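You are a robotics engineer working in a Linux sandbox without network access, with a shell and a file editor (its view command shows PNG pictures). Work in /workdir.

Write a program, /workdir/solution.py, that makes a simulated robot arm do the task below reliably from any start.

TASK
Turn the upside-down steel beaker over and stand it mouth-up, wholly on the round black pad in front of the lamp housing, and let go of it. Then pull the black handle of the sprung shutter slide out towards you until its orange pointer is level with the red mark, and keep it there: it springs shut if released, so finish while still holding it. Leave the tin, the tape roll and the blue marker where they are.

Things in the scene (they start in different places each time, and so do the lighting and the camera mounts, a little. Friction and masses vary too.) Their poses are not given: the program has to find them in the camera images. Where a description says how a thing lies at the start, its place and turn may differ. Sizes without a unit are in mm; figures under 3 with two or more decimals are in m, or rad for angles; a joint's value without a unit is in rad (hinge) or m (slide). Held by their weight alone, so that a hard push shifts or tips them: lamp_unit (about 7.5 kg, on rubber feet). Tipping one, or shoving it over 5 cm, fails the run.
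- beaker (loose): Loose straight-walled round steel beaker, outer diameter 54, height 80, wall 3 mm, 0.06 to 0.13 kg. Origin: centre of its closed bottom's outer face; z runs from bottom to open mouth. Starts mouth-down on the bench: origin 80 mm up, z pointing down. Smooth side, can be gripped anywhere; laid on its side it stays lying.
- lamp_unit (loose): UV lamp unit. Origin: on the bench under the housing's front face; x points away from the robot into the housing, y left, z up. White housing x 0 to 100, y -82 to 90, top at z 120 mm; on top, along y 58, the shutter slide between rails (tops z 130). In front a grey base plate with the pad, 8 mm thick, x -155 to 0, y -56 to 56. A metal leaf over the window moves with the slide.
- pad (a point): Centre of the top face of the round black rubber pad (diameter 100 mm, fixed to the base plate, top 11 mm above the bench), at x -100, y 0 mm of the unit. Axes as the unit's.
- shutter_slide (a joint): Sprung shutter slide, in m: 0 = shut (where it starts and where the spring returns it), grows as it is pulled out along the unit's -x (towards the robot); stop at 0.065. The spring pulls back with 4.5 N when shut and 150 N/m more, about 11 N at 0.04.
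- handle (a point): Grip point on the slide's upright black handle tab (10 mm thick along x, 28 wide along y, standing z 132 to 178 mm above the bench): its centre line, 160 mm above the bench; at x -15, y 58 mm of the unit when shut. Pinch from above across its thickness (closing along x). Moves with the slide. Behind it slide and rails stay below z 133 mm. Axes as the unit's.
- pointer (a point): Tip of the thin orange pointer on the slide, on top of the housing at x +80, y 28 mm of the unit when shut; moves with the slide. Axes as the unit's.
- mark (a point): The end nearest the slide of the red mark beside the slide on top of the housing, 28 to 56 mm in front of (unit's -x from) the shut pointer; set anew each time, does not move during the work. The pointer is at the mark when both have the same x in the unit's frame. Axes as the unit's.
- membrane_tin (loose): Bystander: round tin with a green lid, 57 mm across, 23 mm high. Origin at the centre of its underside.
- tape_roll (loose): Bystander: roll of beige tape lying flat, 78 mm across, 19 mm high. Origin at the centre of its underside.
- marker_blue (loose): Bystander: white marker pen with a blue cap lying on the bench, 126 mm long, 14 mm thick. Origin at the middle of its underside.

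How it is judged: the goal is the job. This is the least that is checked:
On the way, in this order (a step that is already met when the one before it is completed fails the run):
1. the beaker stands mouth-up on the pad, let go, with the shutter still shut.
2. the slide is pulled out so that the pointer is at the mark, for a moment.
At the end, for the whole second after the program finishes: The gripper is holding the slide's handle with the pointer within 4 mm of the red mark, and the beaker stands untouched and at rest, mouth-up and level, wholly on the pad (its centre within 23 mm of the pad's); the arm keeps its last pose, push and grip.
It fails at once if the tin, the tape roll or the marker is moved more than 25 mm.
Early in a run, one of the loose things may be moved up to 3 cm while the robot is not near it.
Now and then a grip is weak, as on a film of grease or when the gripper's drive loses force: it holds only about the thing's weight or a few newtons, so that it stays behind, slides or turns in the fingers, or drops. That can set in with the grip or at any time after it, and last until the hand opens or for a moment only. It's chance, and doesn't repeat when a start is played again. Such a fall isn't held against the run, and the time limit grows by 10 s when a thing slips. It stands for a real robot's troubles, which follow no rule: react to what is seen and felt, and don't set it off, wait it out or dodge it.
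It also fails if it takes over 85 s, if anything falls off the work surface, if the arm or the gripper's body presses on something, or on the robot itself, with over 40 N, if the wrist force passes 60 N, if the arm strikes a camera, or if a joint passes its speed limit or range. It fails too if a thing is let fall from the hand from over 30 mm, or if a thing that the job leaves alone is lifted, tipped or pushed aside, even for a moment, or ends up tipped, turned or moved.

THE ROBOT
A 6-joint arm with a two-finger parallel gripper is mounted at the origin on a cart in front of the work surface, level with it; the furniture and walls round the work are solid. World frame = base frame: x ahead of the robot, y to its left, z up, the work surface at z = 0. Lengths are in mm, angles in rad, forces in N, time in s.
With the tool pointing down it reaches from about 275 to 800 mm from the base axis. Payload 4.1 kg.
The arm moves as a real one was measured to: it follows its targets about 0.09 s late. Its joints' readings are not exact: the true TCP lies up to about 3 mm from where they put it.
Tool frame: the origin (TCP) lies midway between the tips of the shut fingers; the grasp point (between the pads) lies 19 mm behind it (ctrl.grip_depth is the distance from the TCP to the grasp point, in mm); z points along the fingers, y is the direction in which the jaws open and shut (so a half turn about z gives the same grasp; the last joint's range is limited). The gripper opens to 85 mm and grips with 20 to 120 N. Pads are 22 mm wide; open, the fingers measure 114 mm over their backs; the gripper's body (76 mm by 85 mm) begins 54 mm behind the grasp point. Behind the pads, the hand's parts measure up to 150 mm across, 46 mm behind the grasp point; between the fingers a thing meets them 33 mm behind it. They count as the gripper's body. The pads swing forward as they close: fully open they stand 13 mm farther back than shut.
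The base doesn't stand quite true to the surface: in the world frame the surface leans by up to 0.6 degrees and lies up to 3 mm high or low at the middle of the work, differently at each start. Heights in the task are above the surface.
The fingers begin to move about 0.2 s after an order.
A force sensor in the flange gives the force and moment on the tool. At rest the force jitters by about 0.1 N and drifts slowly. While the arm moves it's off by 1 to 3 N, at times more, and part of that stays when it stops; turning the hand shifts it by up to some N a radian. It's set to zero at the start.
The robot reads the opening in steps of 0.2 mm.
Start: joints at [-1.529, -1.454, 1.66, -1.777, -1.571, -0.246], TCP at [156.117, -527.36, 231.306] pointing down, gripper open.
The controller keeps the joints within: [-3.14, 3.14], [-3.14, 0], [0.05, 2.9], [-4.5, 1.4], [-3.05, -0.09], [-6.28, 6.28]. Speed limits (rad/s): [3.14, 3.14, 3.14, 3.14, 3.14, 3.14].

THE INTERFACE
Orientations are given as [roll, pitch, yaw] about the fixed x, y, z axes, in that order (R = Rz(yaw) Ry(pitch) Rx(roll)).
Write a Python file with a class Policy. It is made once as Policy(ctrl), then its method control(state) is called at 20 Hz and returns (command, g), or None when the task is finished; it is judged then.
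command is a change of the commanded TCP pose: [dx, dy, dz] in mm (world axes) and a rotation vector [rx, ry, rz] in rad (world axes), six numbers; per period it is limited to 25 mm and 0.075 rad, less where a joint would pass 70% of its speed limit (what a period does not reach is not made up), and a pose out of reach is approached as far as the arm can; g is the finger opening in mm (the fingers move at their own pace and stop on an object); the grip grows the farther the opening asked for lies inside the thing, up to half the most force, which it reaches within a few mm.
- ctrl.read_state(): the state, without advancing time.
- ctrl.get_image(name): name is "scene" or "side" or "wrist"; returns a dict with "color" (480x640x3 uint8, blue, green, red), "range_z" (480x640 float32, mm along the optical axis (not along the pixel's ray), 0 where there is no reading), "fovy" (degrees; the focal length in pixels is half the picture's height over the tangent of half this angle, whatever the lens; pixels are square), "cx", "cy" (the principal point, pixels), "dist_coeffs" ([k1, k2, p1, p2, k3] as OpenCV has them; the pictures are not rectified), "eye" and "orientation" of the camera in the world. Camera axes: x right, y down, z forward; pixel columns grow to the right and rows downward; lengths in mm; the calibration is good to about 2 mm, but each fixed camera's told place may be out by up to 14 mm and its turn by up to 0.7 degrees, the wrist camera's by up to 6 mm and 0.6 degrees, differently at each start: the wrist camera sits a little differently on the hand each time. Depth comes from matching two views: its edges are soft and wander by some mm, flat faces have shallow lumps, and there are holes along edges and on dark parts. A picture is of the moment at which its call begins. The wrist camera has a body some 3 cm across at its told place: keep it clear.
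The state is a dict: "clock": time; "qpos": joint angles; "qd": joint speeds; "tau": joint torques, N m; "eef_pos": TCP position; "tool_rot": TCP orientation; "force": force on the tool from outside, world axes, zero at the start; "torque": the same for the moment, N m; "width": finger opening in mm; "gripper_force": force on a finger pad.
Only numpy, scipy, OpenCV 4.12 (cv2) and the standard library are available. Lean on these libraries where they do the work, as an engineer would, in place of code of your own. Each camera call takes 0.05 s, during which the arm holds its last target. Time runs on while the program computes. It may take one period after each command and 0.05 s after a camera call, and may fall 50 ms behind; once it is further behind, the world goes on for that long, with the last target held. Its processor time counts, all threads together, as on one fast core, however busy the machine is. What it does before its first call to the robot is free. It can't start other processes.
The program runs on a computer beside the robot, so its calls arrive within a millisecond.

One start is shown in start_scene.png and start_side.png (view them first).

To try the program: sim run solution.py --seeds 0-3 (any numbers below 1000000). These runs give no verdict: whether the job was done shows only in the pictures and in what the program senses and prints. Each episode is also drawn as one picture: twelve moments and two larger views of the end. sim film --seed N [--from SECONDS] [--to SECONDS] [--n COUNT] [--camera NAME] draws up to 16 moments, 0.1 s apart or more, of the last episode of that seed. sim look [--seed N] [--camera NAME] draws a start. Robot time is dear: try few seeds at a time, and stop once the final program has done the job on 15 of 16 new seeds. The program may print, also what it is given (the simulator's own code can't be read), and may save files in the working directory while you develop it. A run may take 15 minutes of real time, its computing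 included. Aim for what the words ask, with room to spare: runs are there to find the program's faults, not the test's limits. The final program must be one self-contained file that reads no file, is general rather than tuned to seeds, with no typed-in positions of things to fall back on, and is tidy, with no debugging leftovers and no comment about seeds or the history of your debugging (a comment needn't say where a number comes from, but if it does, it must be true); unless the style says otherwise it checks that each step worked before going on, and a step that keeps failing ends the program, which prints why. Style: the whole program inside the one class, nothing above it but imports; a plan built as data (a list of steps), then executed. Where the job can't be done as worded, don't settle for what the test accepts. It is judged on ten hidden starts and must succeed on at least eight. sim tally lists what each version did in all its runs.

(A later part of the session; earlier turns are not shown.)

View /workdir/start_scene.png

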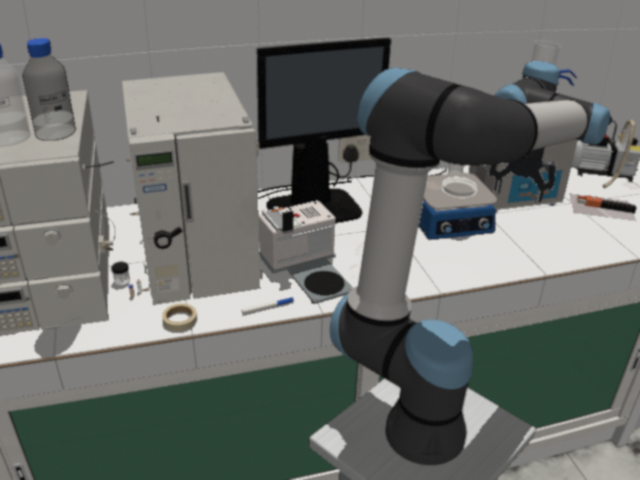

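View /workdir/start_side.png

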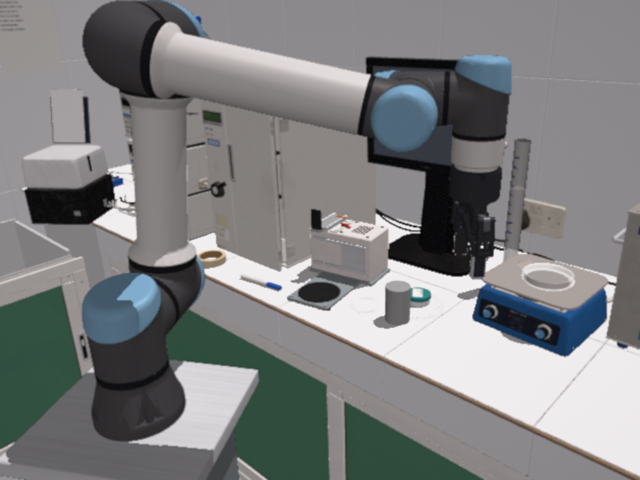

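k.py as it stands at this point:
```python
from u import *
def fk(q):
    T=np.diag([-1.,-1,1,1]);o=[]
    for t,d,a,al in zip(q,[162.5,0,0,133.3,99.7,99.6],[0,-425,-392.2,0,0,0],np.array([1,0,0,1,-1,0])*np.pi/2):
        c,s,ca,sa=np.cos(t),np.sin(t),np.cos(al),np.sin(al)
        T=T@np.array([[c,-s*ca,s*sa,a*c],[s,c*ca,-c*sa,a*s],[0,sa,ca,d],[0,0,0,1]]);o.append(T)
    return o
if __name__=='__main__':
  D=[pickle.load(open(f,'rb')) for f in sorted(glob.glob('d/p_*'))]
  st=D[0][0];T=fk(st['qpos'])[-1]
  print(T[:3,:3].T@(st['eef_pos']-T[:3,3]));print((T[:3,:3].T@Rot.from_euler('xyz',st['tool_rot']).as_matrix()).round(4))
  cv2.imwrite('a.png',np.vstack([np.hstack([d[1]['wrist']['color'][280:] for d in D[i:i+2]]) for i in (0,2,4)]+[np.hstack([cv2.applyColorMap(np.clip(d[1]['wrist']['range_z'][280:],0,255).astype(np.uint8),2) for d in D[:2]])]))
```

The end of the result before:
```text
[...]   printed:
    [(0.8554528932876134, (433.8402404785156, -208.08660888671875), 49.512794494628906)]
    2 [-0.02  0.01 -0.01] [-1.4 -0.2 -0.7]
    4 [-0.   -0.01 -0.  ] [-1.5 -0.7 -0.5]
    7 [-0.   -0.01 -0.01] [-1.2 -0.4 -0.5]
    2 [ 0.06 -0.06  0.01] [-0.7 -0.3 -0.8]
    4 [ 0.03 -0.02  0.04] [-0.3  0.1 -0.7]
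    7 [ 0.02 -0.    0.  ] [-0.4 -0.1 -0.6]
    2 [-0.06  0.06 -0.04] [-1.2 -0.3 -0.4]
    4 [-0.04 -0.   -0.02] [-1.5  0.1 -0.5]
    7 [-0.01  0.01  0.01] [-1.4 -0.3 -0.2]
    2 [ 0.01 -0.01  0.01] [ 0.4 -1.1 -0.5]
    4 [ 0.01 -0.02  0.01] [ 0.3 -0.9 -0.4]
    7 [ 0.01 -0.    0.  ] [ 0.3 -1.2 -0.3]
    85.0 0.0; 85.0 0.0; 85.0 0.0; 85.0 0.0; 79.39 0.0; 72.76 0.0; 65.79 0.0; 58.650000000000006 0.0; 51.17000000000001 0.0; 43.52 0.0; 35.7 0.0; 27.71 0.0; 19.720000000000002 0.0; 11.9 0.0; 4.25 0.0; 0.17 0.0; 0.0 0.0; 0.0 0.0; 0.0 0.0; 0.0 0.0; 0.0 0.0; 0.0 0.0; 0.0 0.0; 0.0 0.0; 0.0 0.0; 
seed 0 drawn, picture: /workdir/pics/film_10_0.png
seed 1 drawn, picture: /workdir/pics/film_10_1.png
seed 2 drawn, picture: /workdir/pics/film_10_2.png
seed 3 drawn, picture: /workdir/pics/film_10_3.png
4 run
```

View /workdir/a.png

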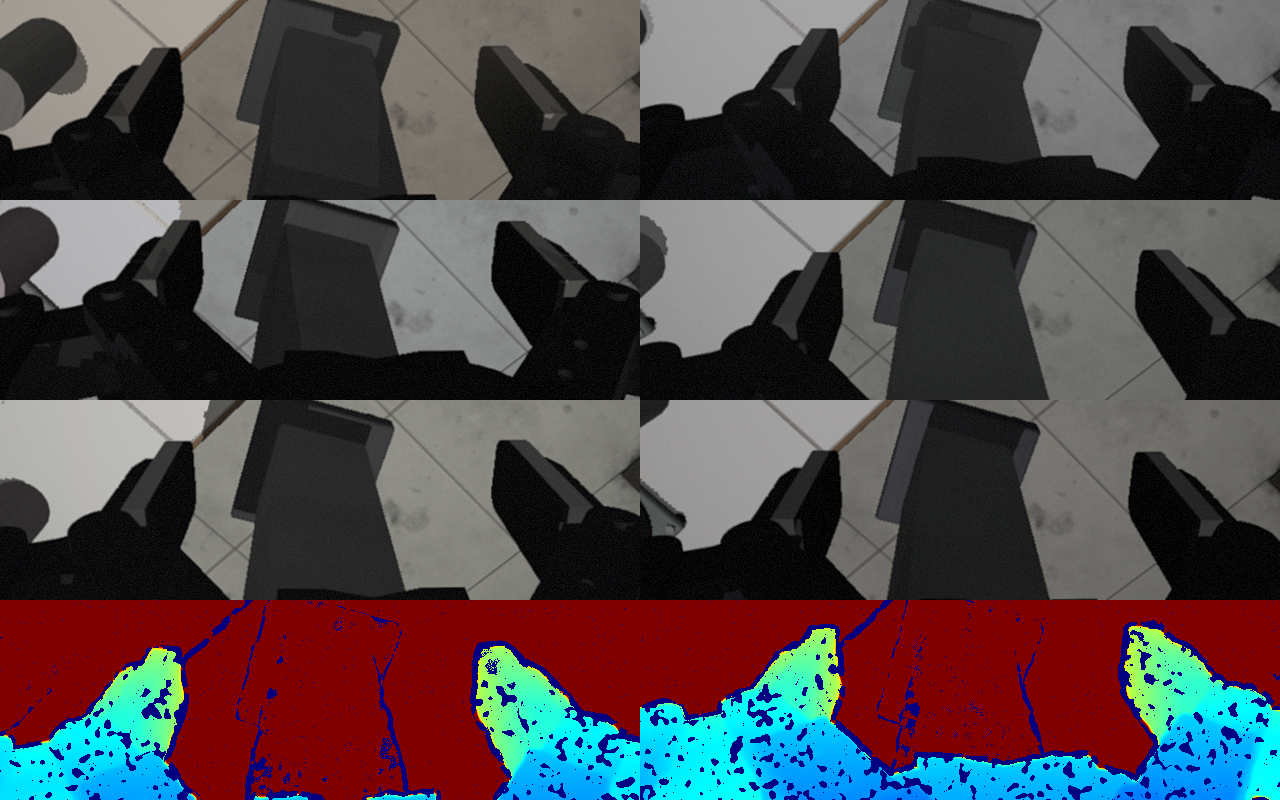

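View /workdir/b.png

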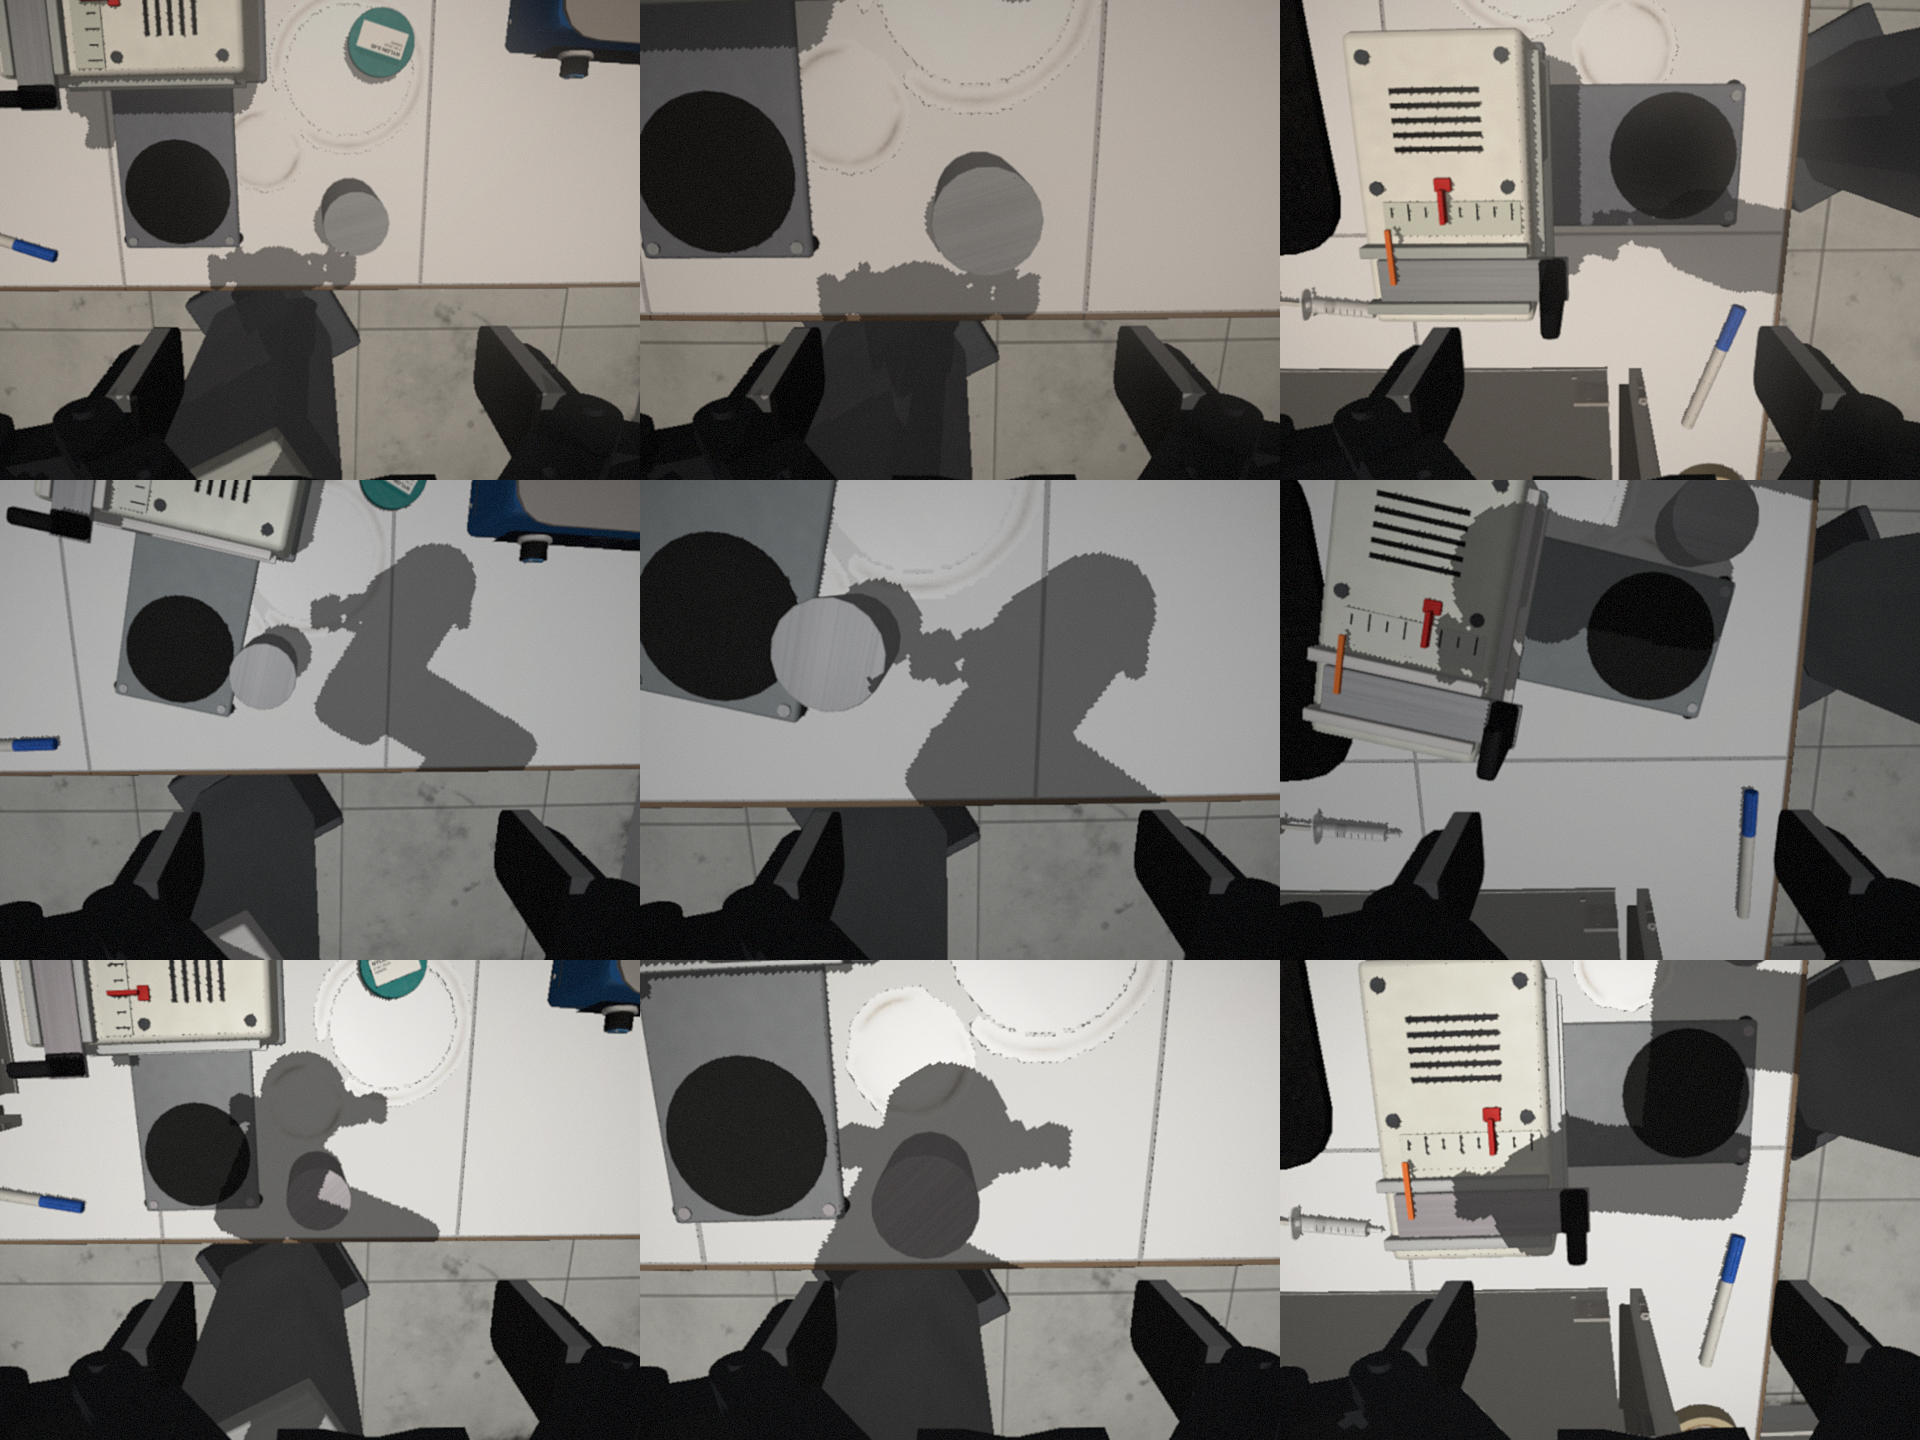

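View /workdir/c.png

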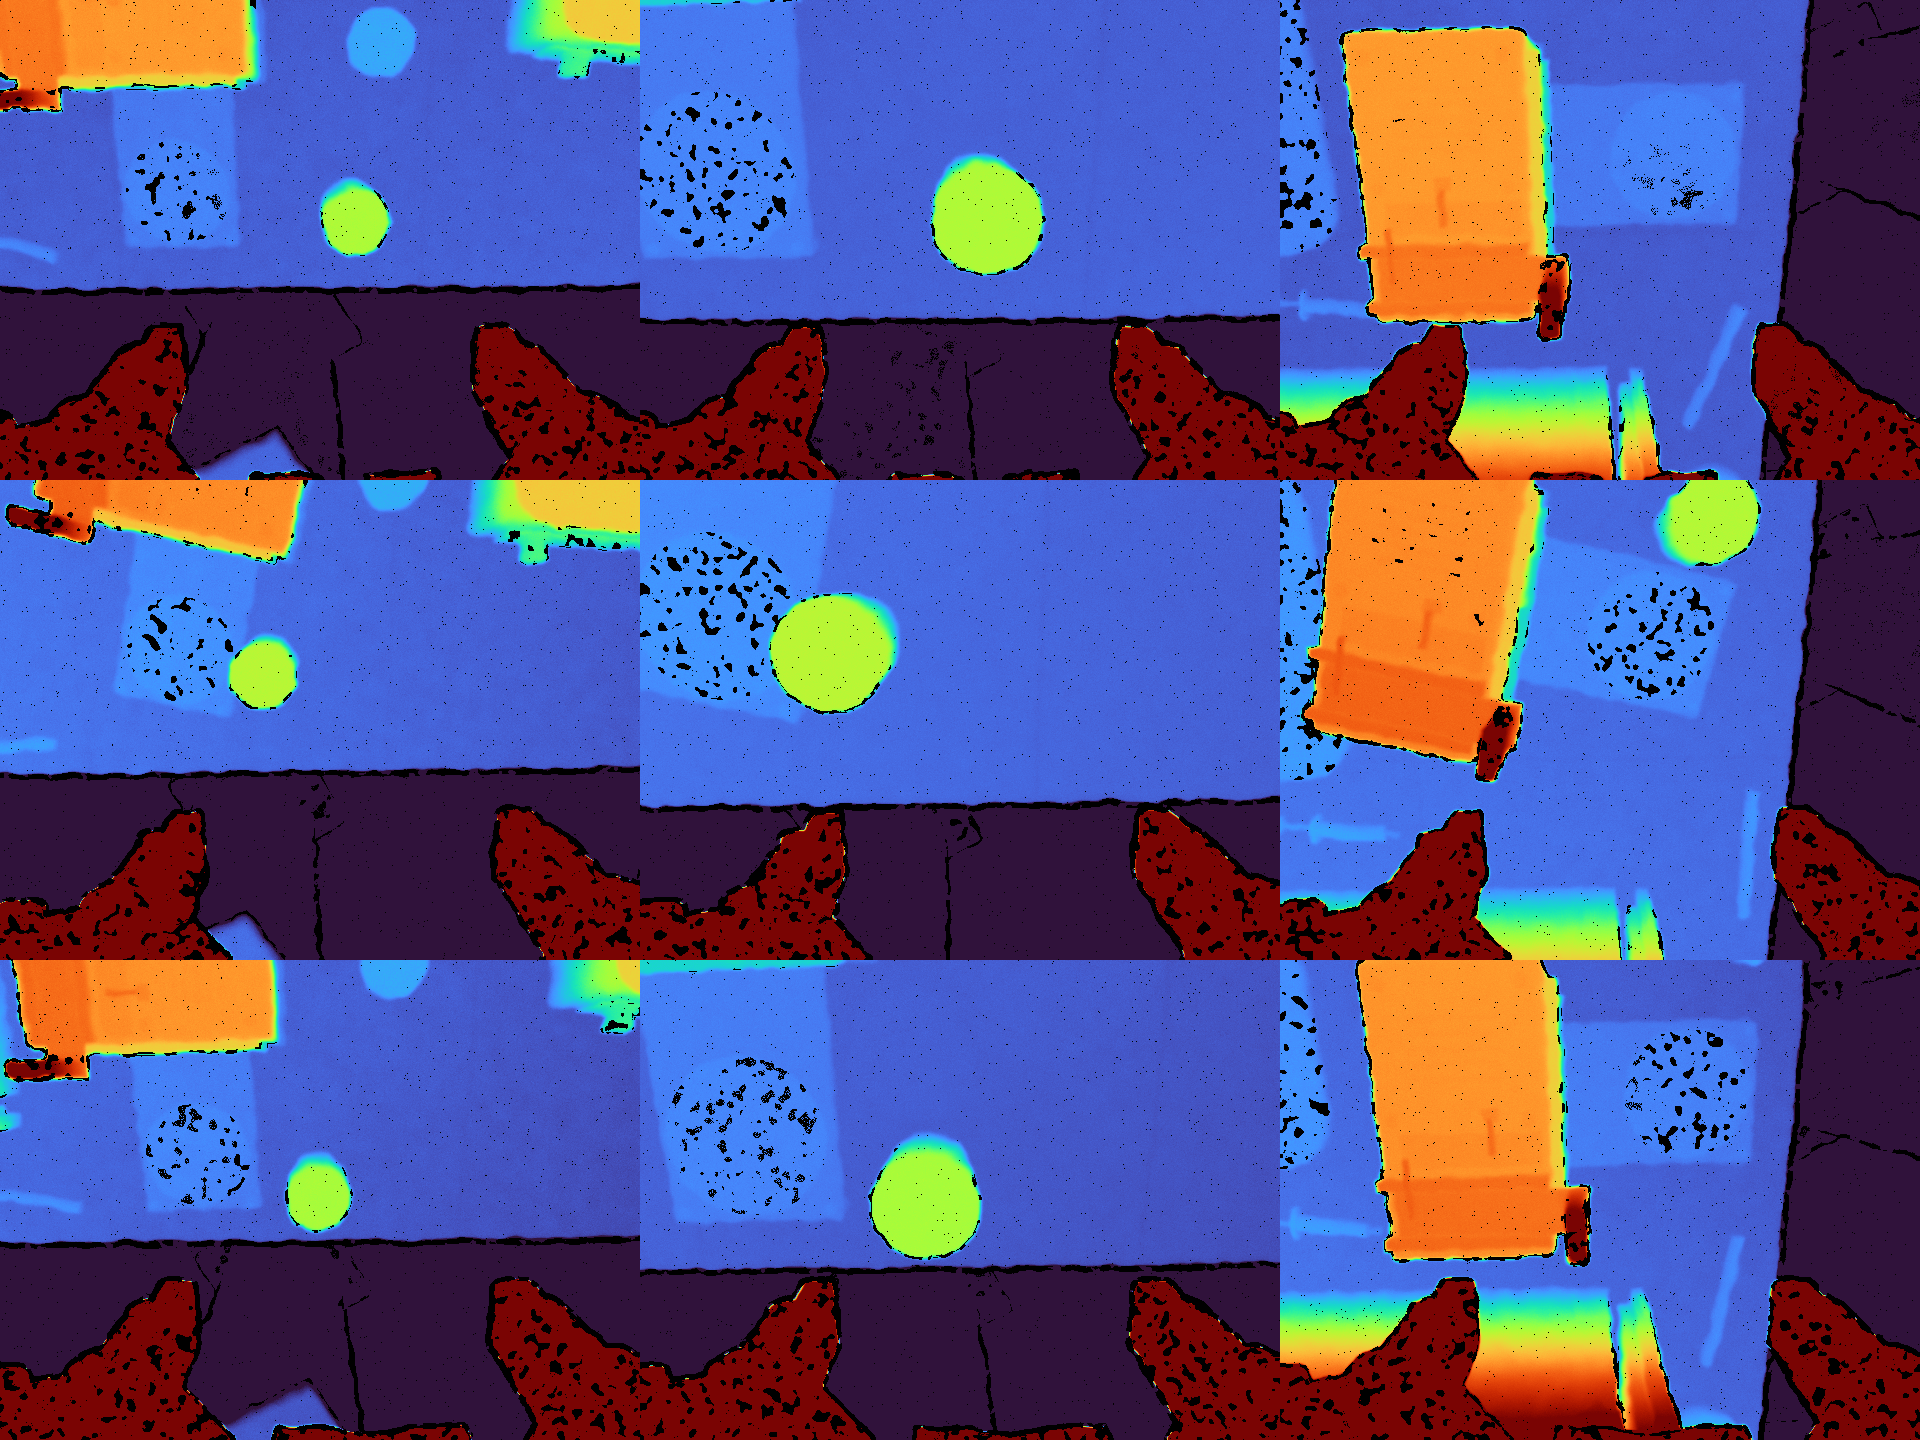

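```bash
cd /workdir; python3 -c "import matplotlib" ; cat > t.py <<'E'
from k import *
np.set_printoptions(precision=2,suppress=True,linewidth=200)
D=[pickle.load(open(f,'rb')) for f in sorted(glob.glob('d/q_*'))]
O=[]
for d in D:
  print()
  A=np.zeros((400,1400,3),np.uint8)
  for k,(st,ims) in enumerate(d):
    im=ims['wrist'];p,v=cloud(im);R=Rot.from_euler('xyz',st['tool_rot']).as_matrix()
    P=p[v];t=(P-st['eef_pos'])@R
    b=P[abs(P[:,2])<12][::5]
    m=np.ones(len(b),bool)
    for th in(6,3,2,1.5,1.5):
      c=np.linalg.lstsq(np.c_[b[m,:2]-[400,-300],np.ones(m.sum())],b[m,2],rcond=None)[0];r=b[:,2]-np.c_[b[:,:2]-[400,-300],np.ones(len(b))]@c;m=abs(r)<th
    h=P[:,2]-np.c_[P[:,:2]-[400,-300],np.ones(len(P))]@c
    T=fk(st['qpos'])[-1]
    print('plane',c*[57.3,57.3,1],r[m].std().round(2),[round(float(np.median(h[abs(h-z)<4])),1) for z in(80,120)],T[:3,:3].T@(st['eef_pos']-T[:3,3]),end=' ')
    f=t[t[:,2]<20]
    if k<5:
     for s in(1,-1):
      g=f[(f[:,1]*s>30)&(f[:,2]>-42)&(f[:,2]<-22)&(f[:,1]*s<60)]
      x=np.percentile(g[:,0],85);i=g[(g[:,0]<x-5)&(g[:,0]>x-15)]
      y=np.median(i[:,1]);e=f[(abs(f[:,0]-x)<3)&(abs(f[:,1]-y-3*s)<4)]
      print(np.array([x,y,np.percentile(e[:,2],99)]),end='')
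    print()
    if k in(1,5):
      c=(255,255,255) if k==1 else (0,255,0)
      A[np.clip((f[:,2]*4+380).astype(int),0,399),np.clip((f[:,1]*4+350).astype(int),0,699)]=c
      A[np.clip((f[:,2]*4+380).astype(int),0,399),np.clip((f[:,0]*4+850+(k==5)*330).astype(int),0,1399)]=c
  O.append(A)
cv2.imwrite('a.png',np.vstack(O[:3]))
cv2.imwrite('b.png',np.vstack([cv2.resize(np.hstack([d[i][1]['wrist']['color'][300:440,100:580] for i in (0,5)]),None,fx=2,fy=2) for d in D]))
E
python3 t.py 2>&1 | grep -v -i warn
```

View /workdir/a.png

View /workdir/b.png

```text

plane [-0.24  0.08  3.48] 0.69 [80.0, 121.0] [ -0.65  -0.27 173.26] [ 10.06  37.05 -19.1 ][  9.95 -48.47 -20.33]
plane [-0.33  0.12  1.89] 0.73 [80.0, 120.7] [ -0.57  -0.41 173.31] [ 10.04  36.77 -19.3 ][  9.9  -48.35 -19.59]
plane [-0.28  0.11  2.64] 0.67 [80.1, 121.2] [ -0.53  -0.47 173.23] [  9.98  36.85 -19.33][  9.9  -48.38 -20.2 ]
plane [-0.31  0.09  1.98] 0.71 [80.2, 120.4] [ -0.6   -0.37 173.27] [ 10.08  36.92 -19.19][  9.83 -48.29 -19.68]
plane [-0.11 -0.03  1.35] 0.71 [80.1, 120.7] [ -0.21   0.68 173.27] [ 10.1   36.87 -19.36][  9.92 -48.26 -19.59]
plane [-0.11 -0.03  1.37] 0.71 [80.0, 120.7] [ -0.21   0.68 173.27] 

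plane [0.55 0.5  8.2 ] 0.69 [79.9, 118.8] [ -0.65  -0.27 173.26] [  9.33  43.04 -19.6 ][  9.08 -42.37 -21.42]
plane [0.32 0.74 5.79] 0.73 [79.9, 120.3] [ -0.55  -0.45 173.31] [  9.34  42.84 -20.1 ][  9.14 -42.1  -22.13]
plane [0.37 0.74 6.3 ] 0.67 [80.0, 119.4] [ -0.5   -0.5  173.23] [  9.38  42.81 -20.26][  9.19 -42.12 -21.78]
plane [0.31 0.74 5.43] 0.71 [80.0, 119.6] [ -0.58  -0.41 173.27] [  9.29  42.66 -19.06][  9.27 -42.28 -22.01]
plane [0.63 0.12 4.28] 0.7 [79.9, 120.5] [ -0.26   0.66 173.27] [  9.28  42.76 -20.32][  9.16 -42.14 -21.87]
plane [0.63 0.08 4.32] 0.7 [79.9, 120.4] [ -0.26   0.66 173.27] 

plane [0.91 0.34 3.22] 0.69 [81.0, 119.4] [ -0.65  -0.27 173.26] [ 12.88  41.18 -21.14][ 12.96 -44.12 -22.08]
plane [0.78 0.43 1.33] 0.73 [79.7, 120.1] [ -0.6   -0.38 173.31] [ 12.82  41.08 -20.84][ 12.9  -43.83 -22.51]
plane [0.83 0.44 1.3 ] 0.68 [79.8, 120.7] [ -0.56  -0.43 173.23] [ 12.85  40.91 -21.61][ 12.92 -43.97 -22.56]
plane [0.8  0.41 0.95] 0.71 [80.0, 119.9] [ -0.63  -0.33 173.27] [ 12.76  40.86 -21.09][ 12.87 -44.01 -22.56]
plane [1.05 0.15 0.19] 0.7 [79.9, 120.2] [ -0.17   0.69 173.27] [ 12.86  40.94 -20.87][ 13.05 -43.93 -22.21]
plane [1.06 0.14 0.24] 0.71 [79.9, 120.2] [ -0.16   0.69 173.27] 

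plane [-0.01  0.23 -1.39] 0.69 [77.2, 119.4] [ -0.65  -0.27 173.26] [  7.65  41.39 -18.14][  8.39 -43.6  -18.14]
plane [ 0.19  0.1  -0.35] 0.74 [79.9, 120.3] [ -0.58  -0.41 173.31] [  7.78  41.38 -17.97][  8.43 -43.51 -19.05]
plane [ 0.24  0.14 -0.24] 0.68 [79.7, 117.7] [ -0.54  -0.46 173.23] [  7.72  41.28 -17.6 ][  8.28 -43.5  -18.21]
plane [ 0.17  0.1  -0.13] 0.71 [79.9, 120.2] [ -0.61  -0.36 173.27] [  7.74  41.15 -17.99][  8.34 -43.56 -18.63]
plane [ 0.03  0.49 -0.03] 0.7 [80.1, 120.2] [ -0.21   0.68 173.27] [  7.78  41.24 -18.25][  8.39 -43.54 -18.53]
plane [0.02 0.47 0.01] 0.71 [79.9, 120.2] [ -0.21   0.68 173.27] 
Traceback (most recent call last):
  File "<string>", line 1, in <module>
    import matplotlib
ModuleNotFoundError: No module named 'matplotlib'
```

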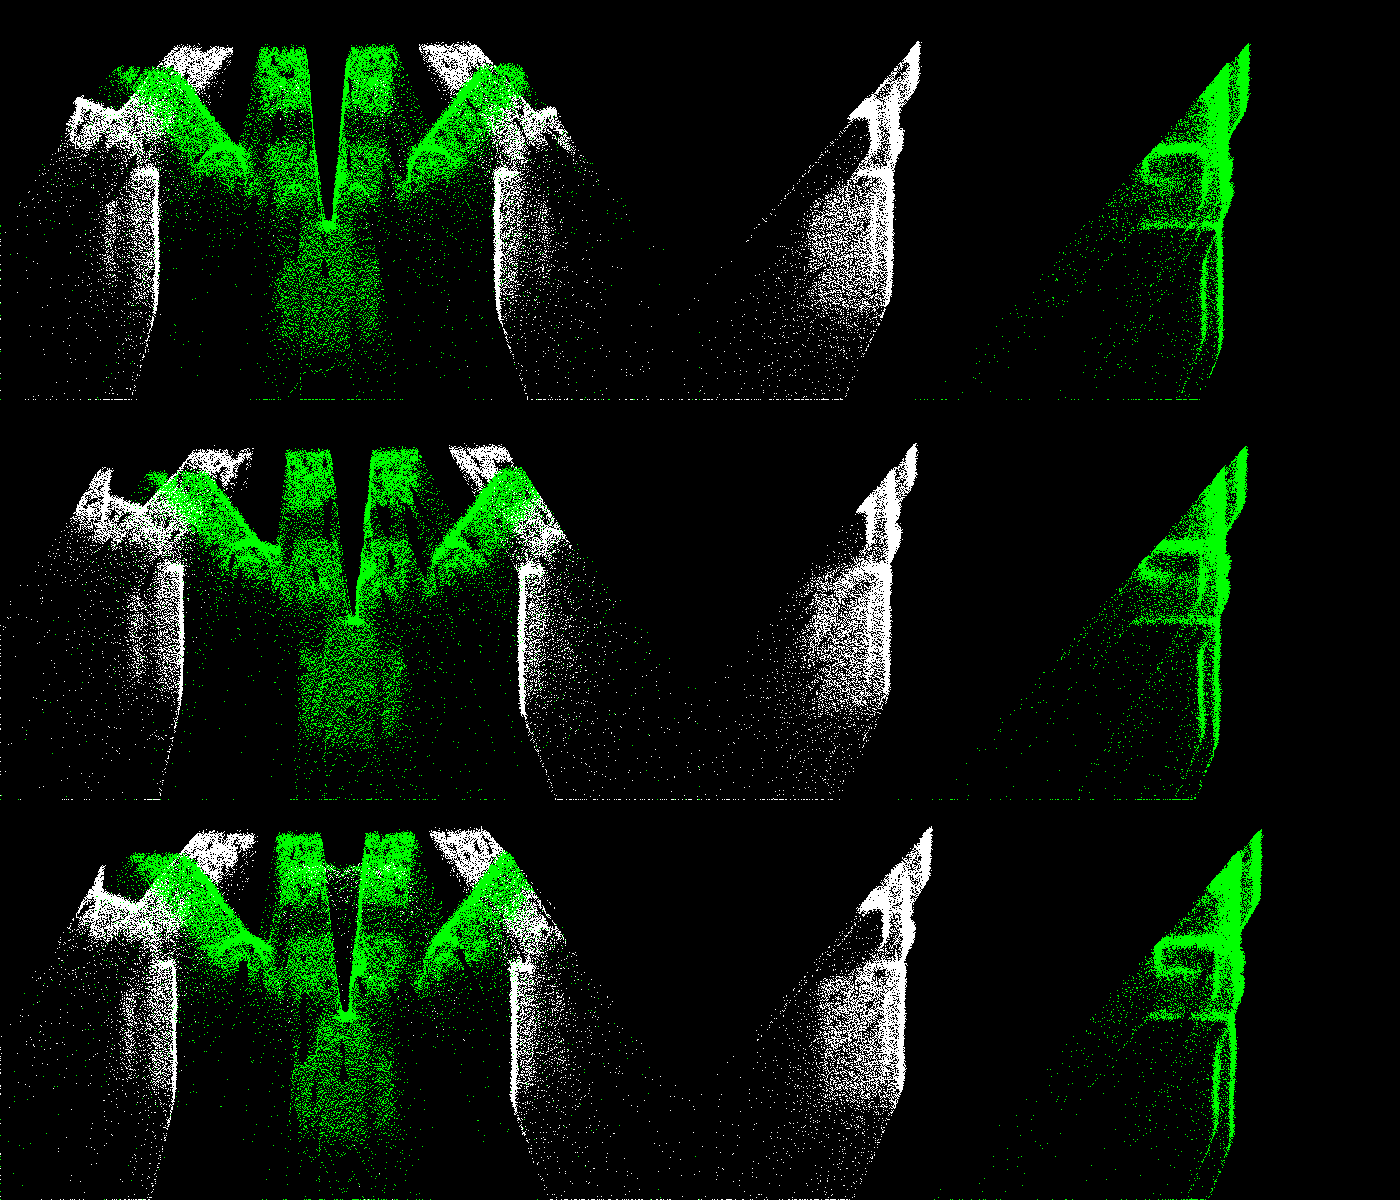

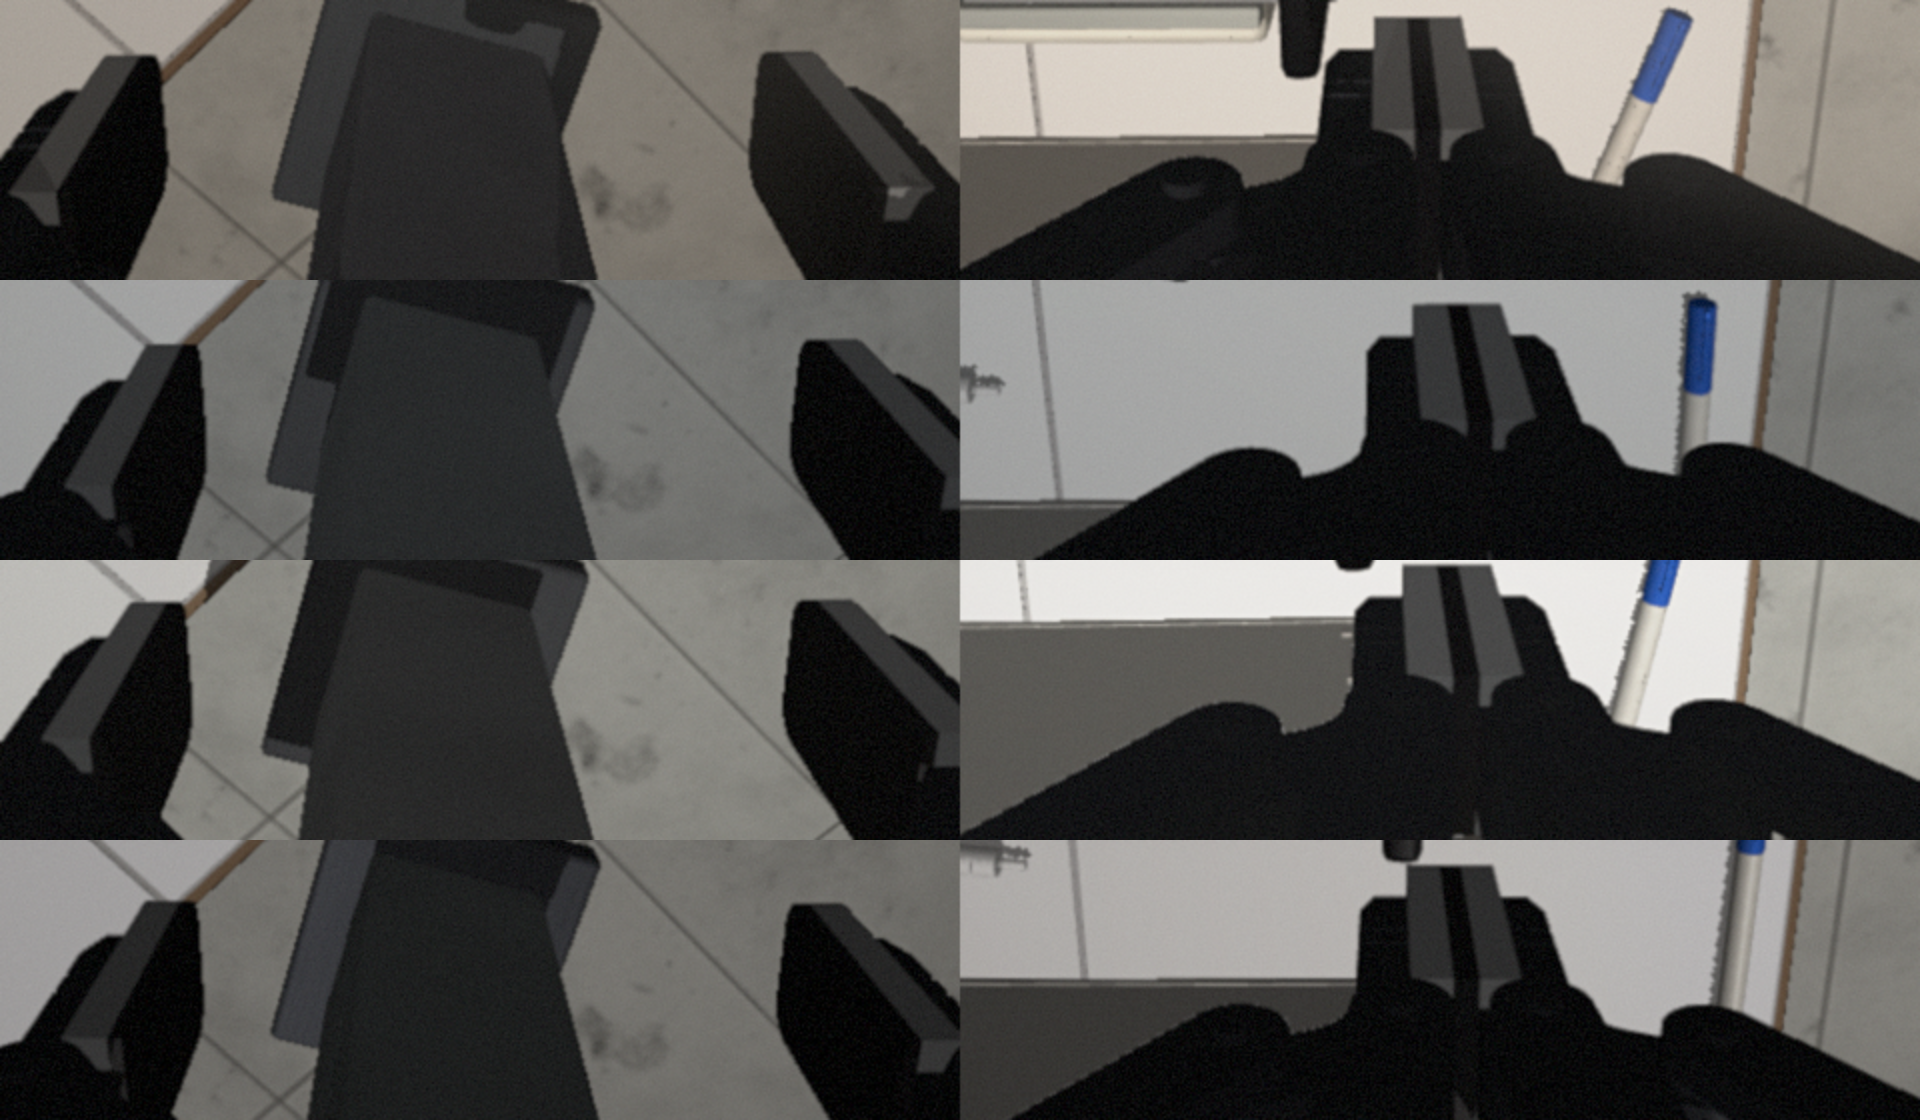

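```bash
cd /workdir; cat > t.py <<'E'
from k import *
np.set_printoptions(precision=1,suppress=True,linewidth=200)
D=[pickle.load(open(f,'rb')) for f in sorted(glob.glob('d/q_*'))]
O=[]
for d in D:
    st,ims=d[4];im=ims['wrist'];p,v=cloud(im);hsv=cv2.cvtColor(im['color'],cv2.COLOR_BGR2HSV)
    H=(hsv[...,0].astype(int)+90)%180-90
    for lo,hi in((-8,4),(6,20)):
      m=((H>=lo)&(H<=hi)&(hsv[...,1]>140)&(hsv[...,2]>45)).astype(np.uint8)
      n,l,s,c=cv2.connectedComponentsWithStats(m);k=1+s[1:,4].argmax();m=l==k
      c0=p[m&v].mean(0);near=v&(np.linalg.norm(p-c0,axis=2)<40)
      print(sorted(s[1:,4])[::-1][:3],np.percentile(H[m],[5,50,95]),np.percentile(hsv[m][:,1:],[5,50],axis=0).ravel(),np.percentile(p[m&v][:,2],[10,50,90])-np.percentile(p[near][:,2],25))
    x,y=c[k].astype(int);O.append(cv2.resize(im['color'][y-100:y+50,max(x-50,0):max(x-50,0)+160],None,fx=3,fy=3,interpolation=cv2.INTER_CUBIC))
    R=Rot.from_euler('xyz',st['tool_rot']).as_matrix();f=(p[v]-st['eef_pos'])@R
    for s in(1,-1):
      g=f[(f[:,1]*s>30)&(f[:,2]>-42)&(f[:,2]<-22)&(f[:,1]*s<60)]
      x=np.percentile(g[:,0],85);y=np.median(g[(g[:,0]<x-5)&(g[:,0]>x-15)][:,1])
      e=f[(abs(f[:,0]-x+4)<2.5)&(abs(f[:,1]-y-3*s)<1.5)&(abs(f[:,2]+51)<9)];print('  ledge',len(e),np.percentile(e[:,2],[25,50,75]))
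cv2.imwrite('a.png',np.hstack(O))
E
python3 t.py
```

View /workdir/a.png

```text
[np.int32(458)] [0. 1. 3.] [151.8  69.  193.  175. ] [2.8 5.9 9.5]
[np.int32(335)] [ 9. 10. 11.] [152.7  93.  196.  197. ] [ 7.8  9.7 11. ]
  ledge 237 [-52.5 -51.9 -51.5]
  ledge 132 [-52.7 -52.  -51.4]
[np.int32(499)] [-1.  1.  2.] [164.  58. 204. 127.] [3.1 6.  9.8]
[np.int32(382)] [ 9. 11. 11.] [154.1  81.  199.  154. ] [ 7.5 10.3 11.5]
  ledge 299 [-53.8 -52.9 -52.2]
  ledge 70 [-53.6 -53.2 -52.8]
[np.int32(434)] [0. 1. 2.] [159.7  72.3 192.  188. ] [ 2.4  5.5 10. ]
[np.int32(346)] [ 9. 10. 11.] [157.  111.2 193.  226. ] [ 8.4 10.3 11.7]
  ledge 223 [-54.6 -53.7 -53.3]
  ledge 89 [-54.3 -53.8 -53.4]
[np.int32(395)] [-1.  1.  2.] [161.7  70.  202.  128. ] [3.5 5.8 9.8]
[np.int32(329)] [ 9. 10. 11.] [154.  100.4 199.  168. ] [ 7.1 10.2 11.5]
  ledge 198 [-52.  -51.1 -50.6]
  ledge 65 [-50.6 -50.2 -49.7]
```

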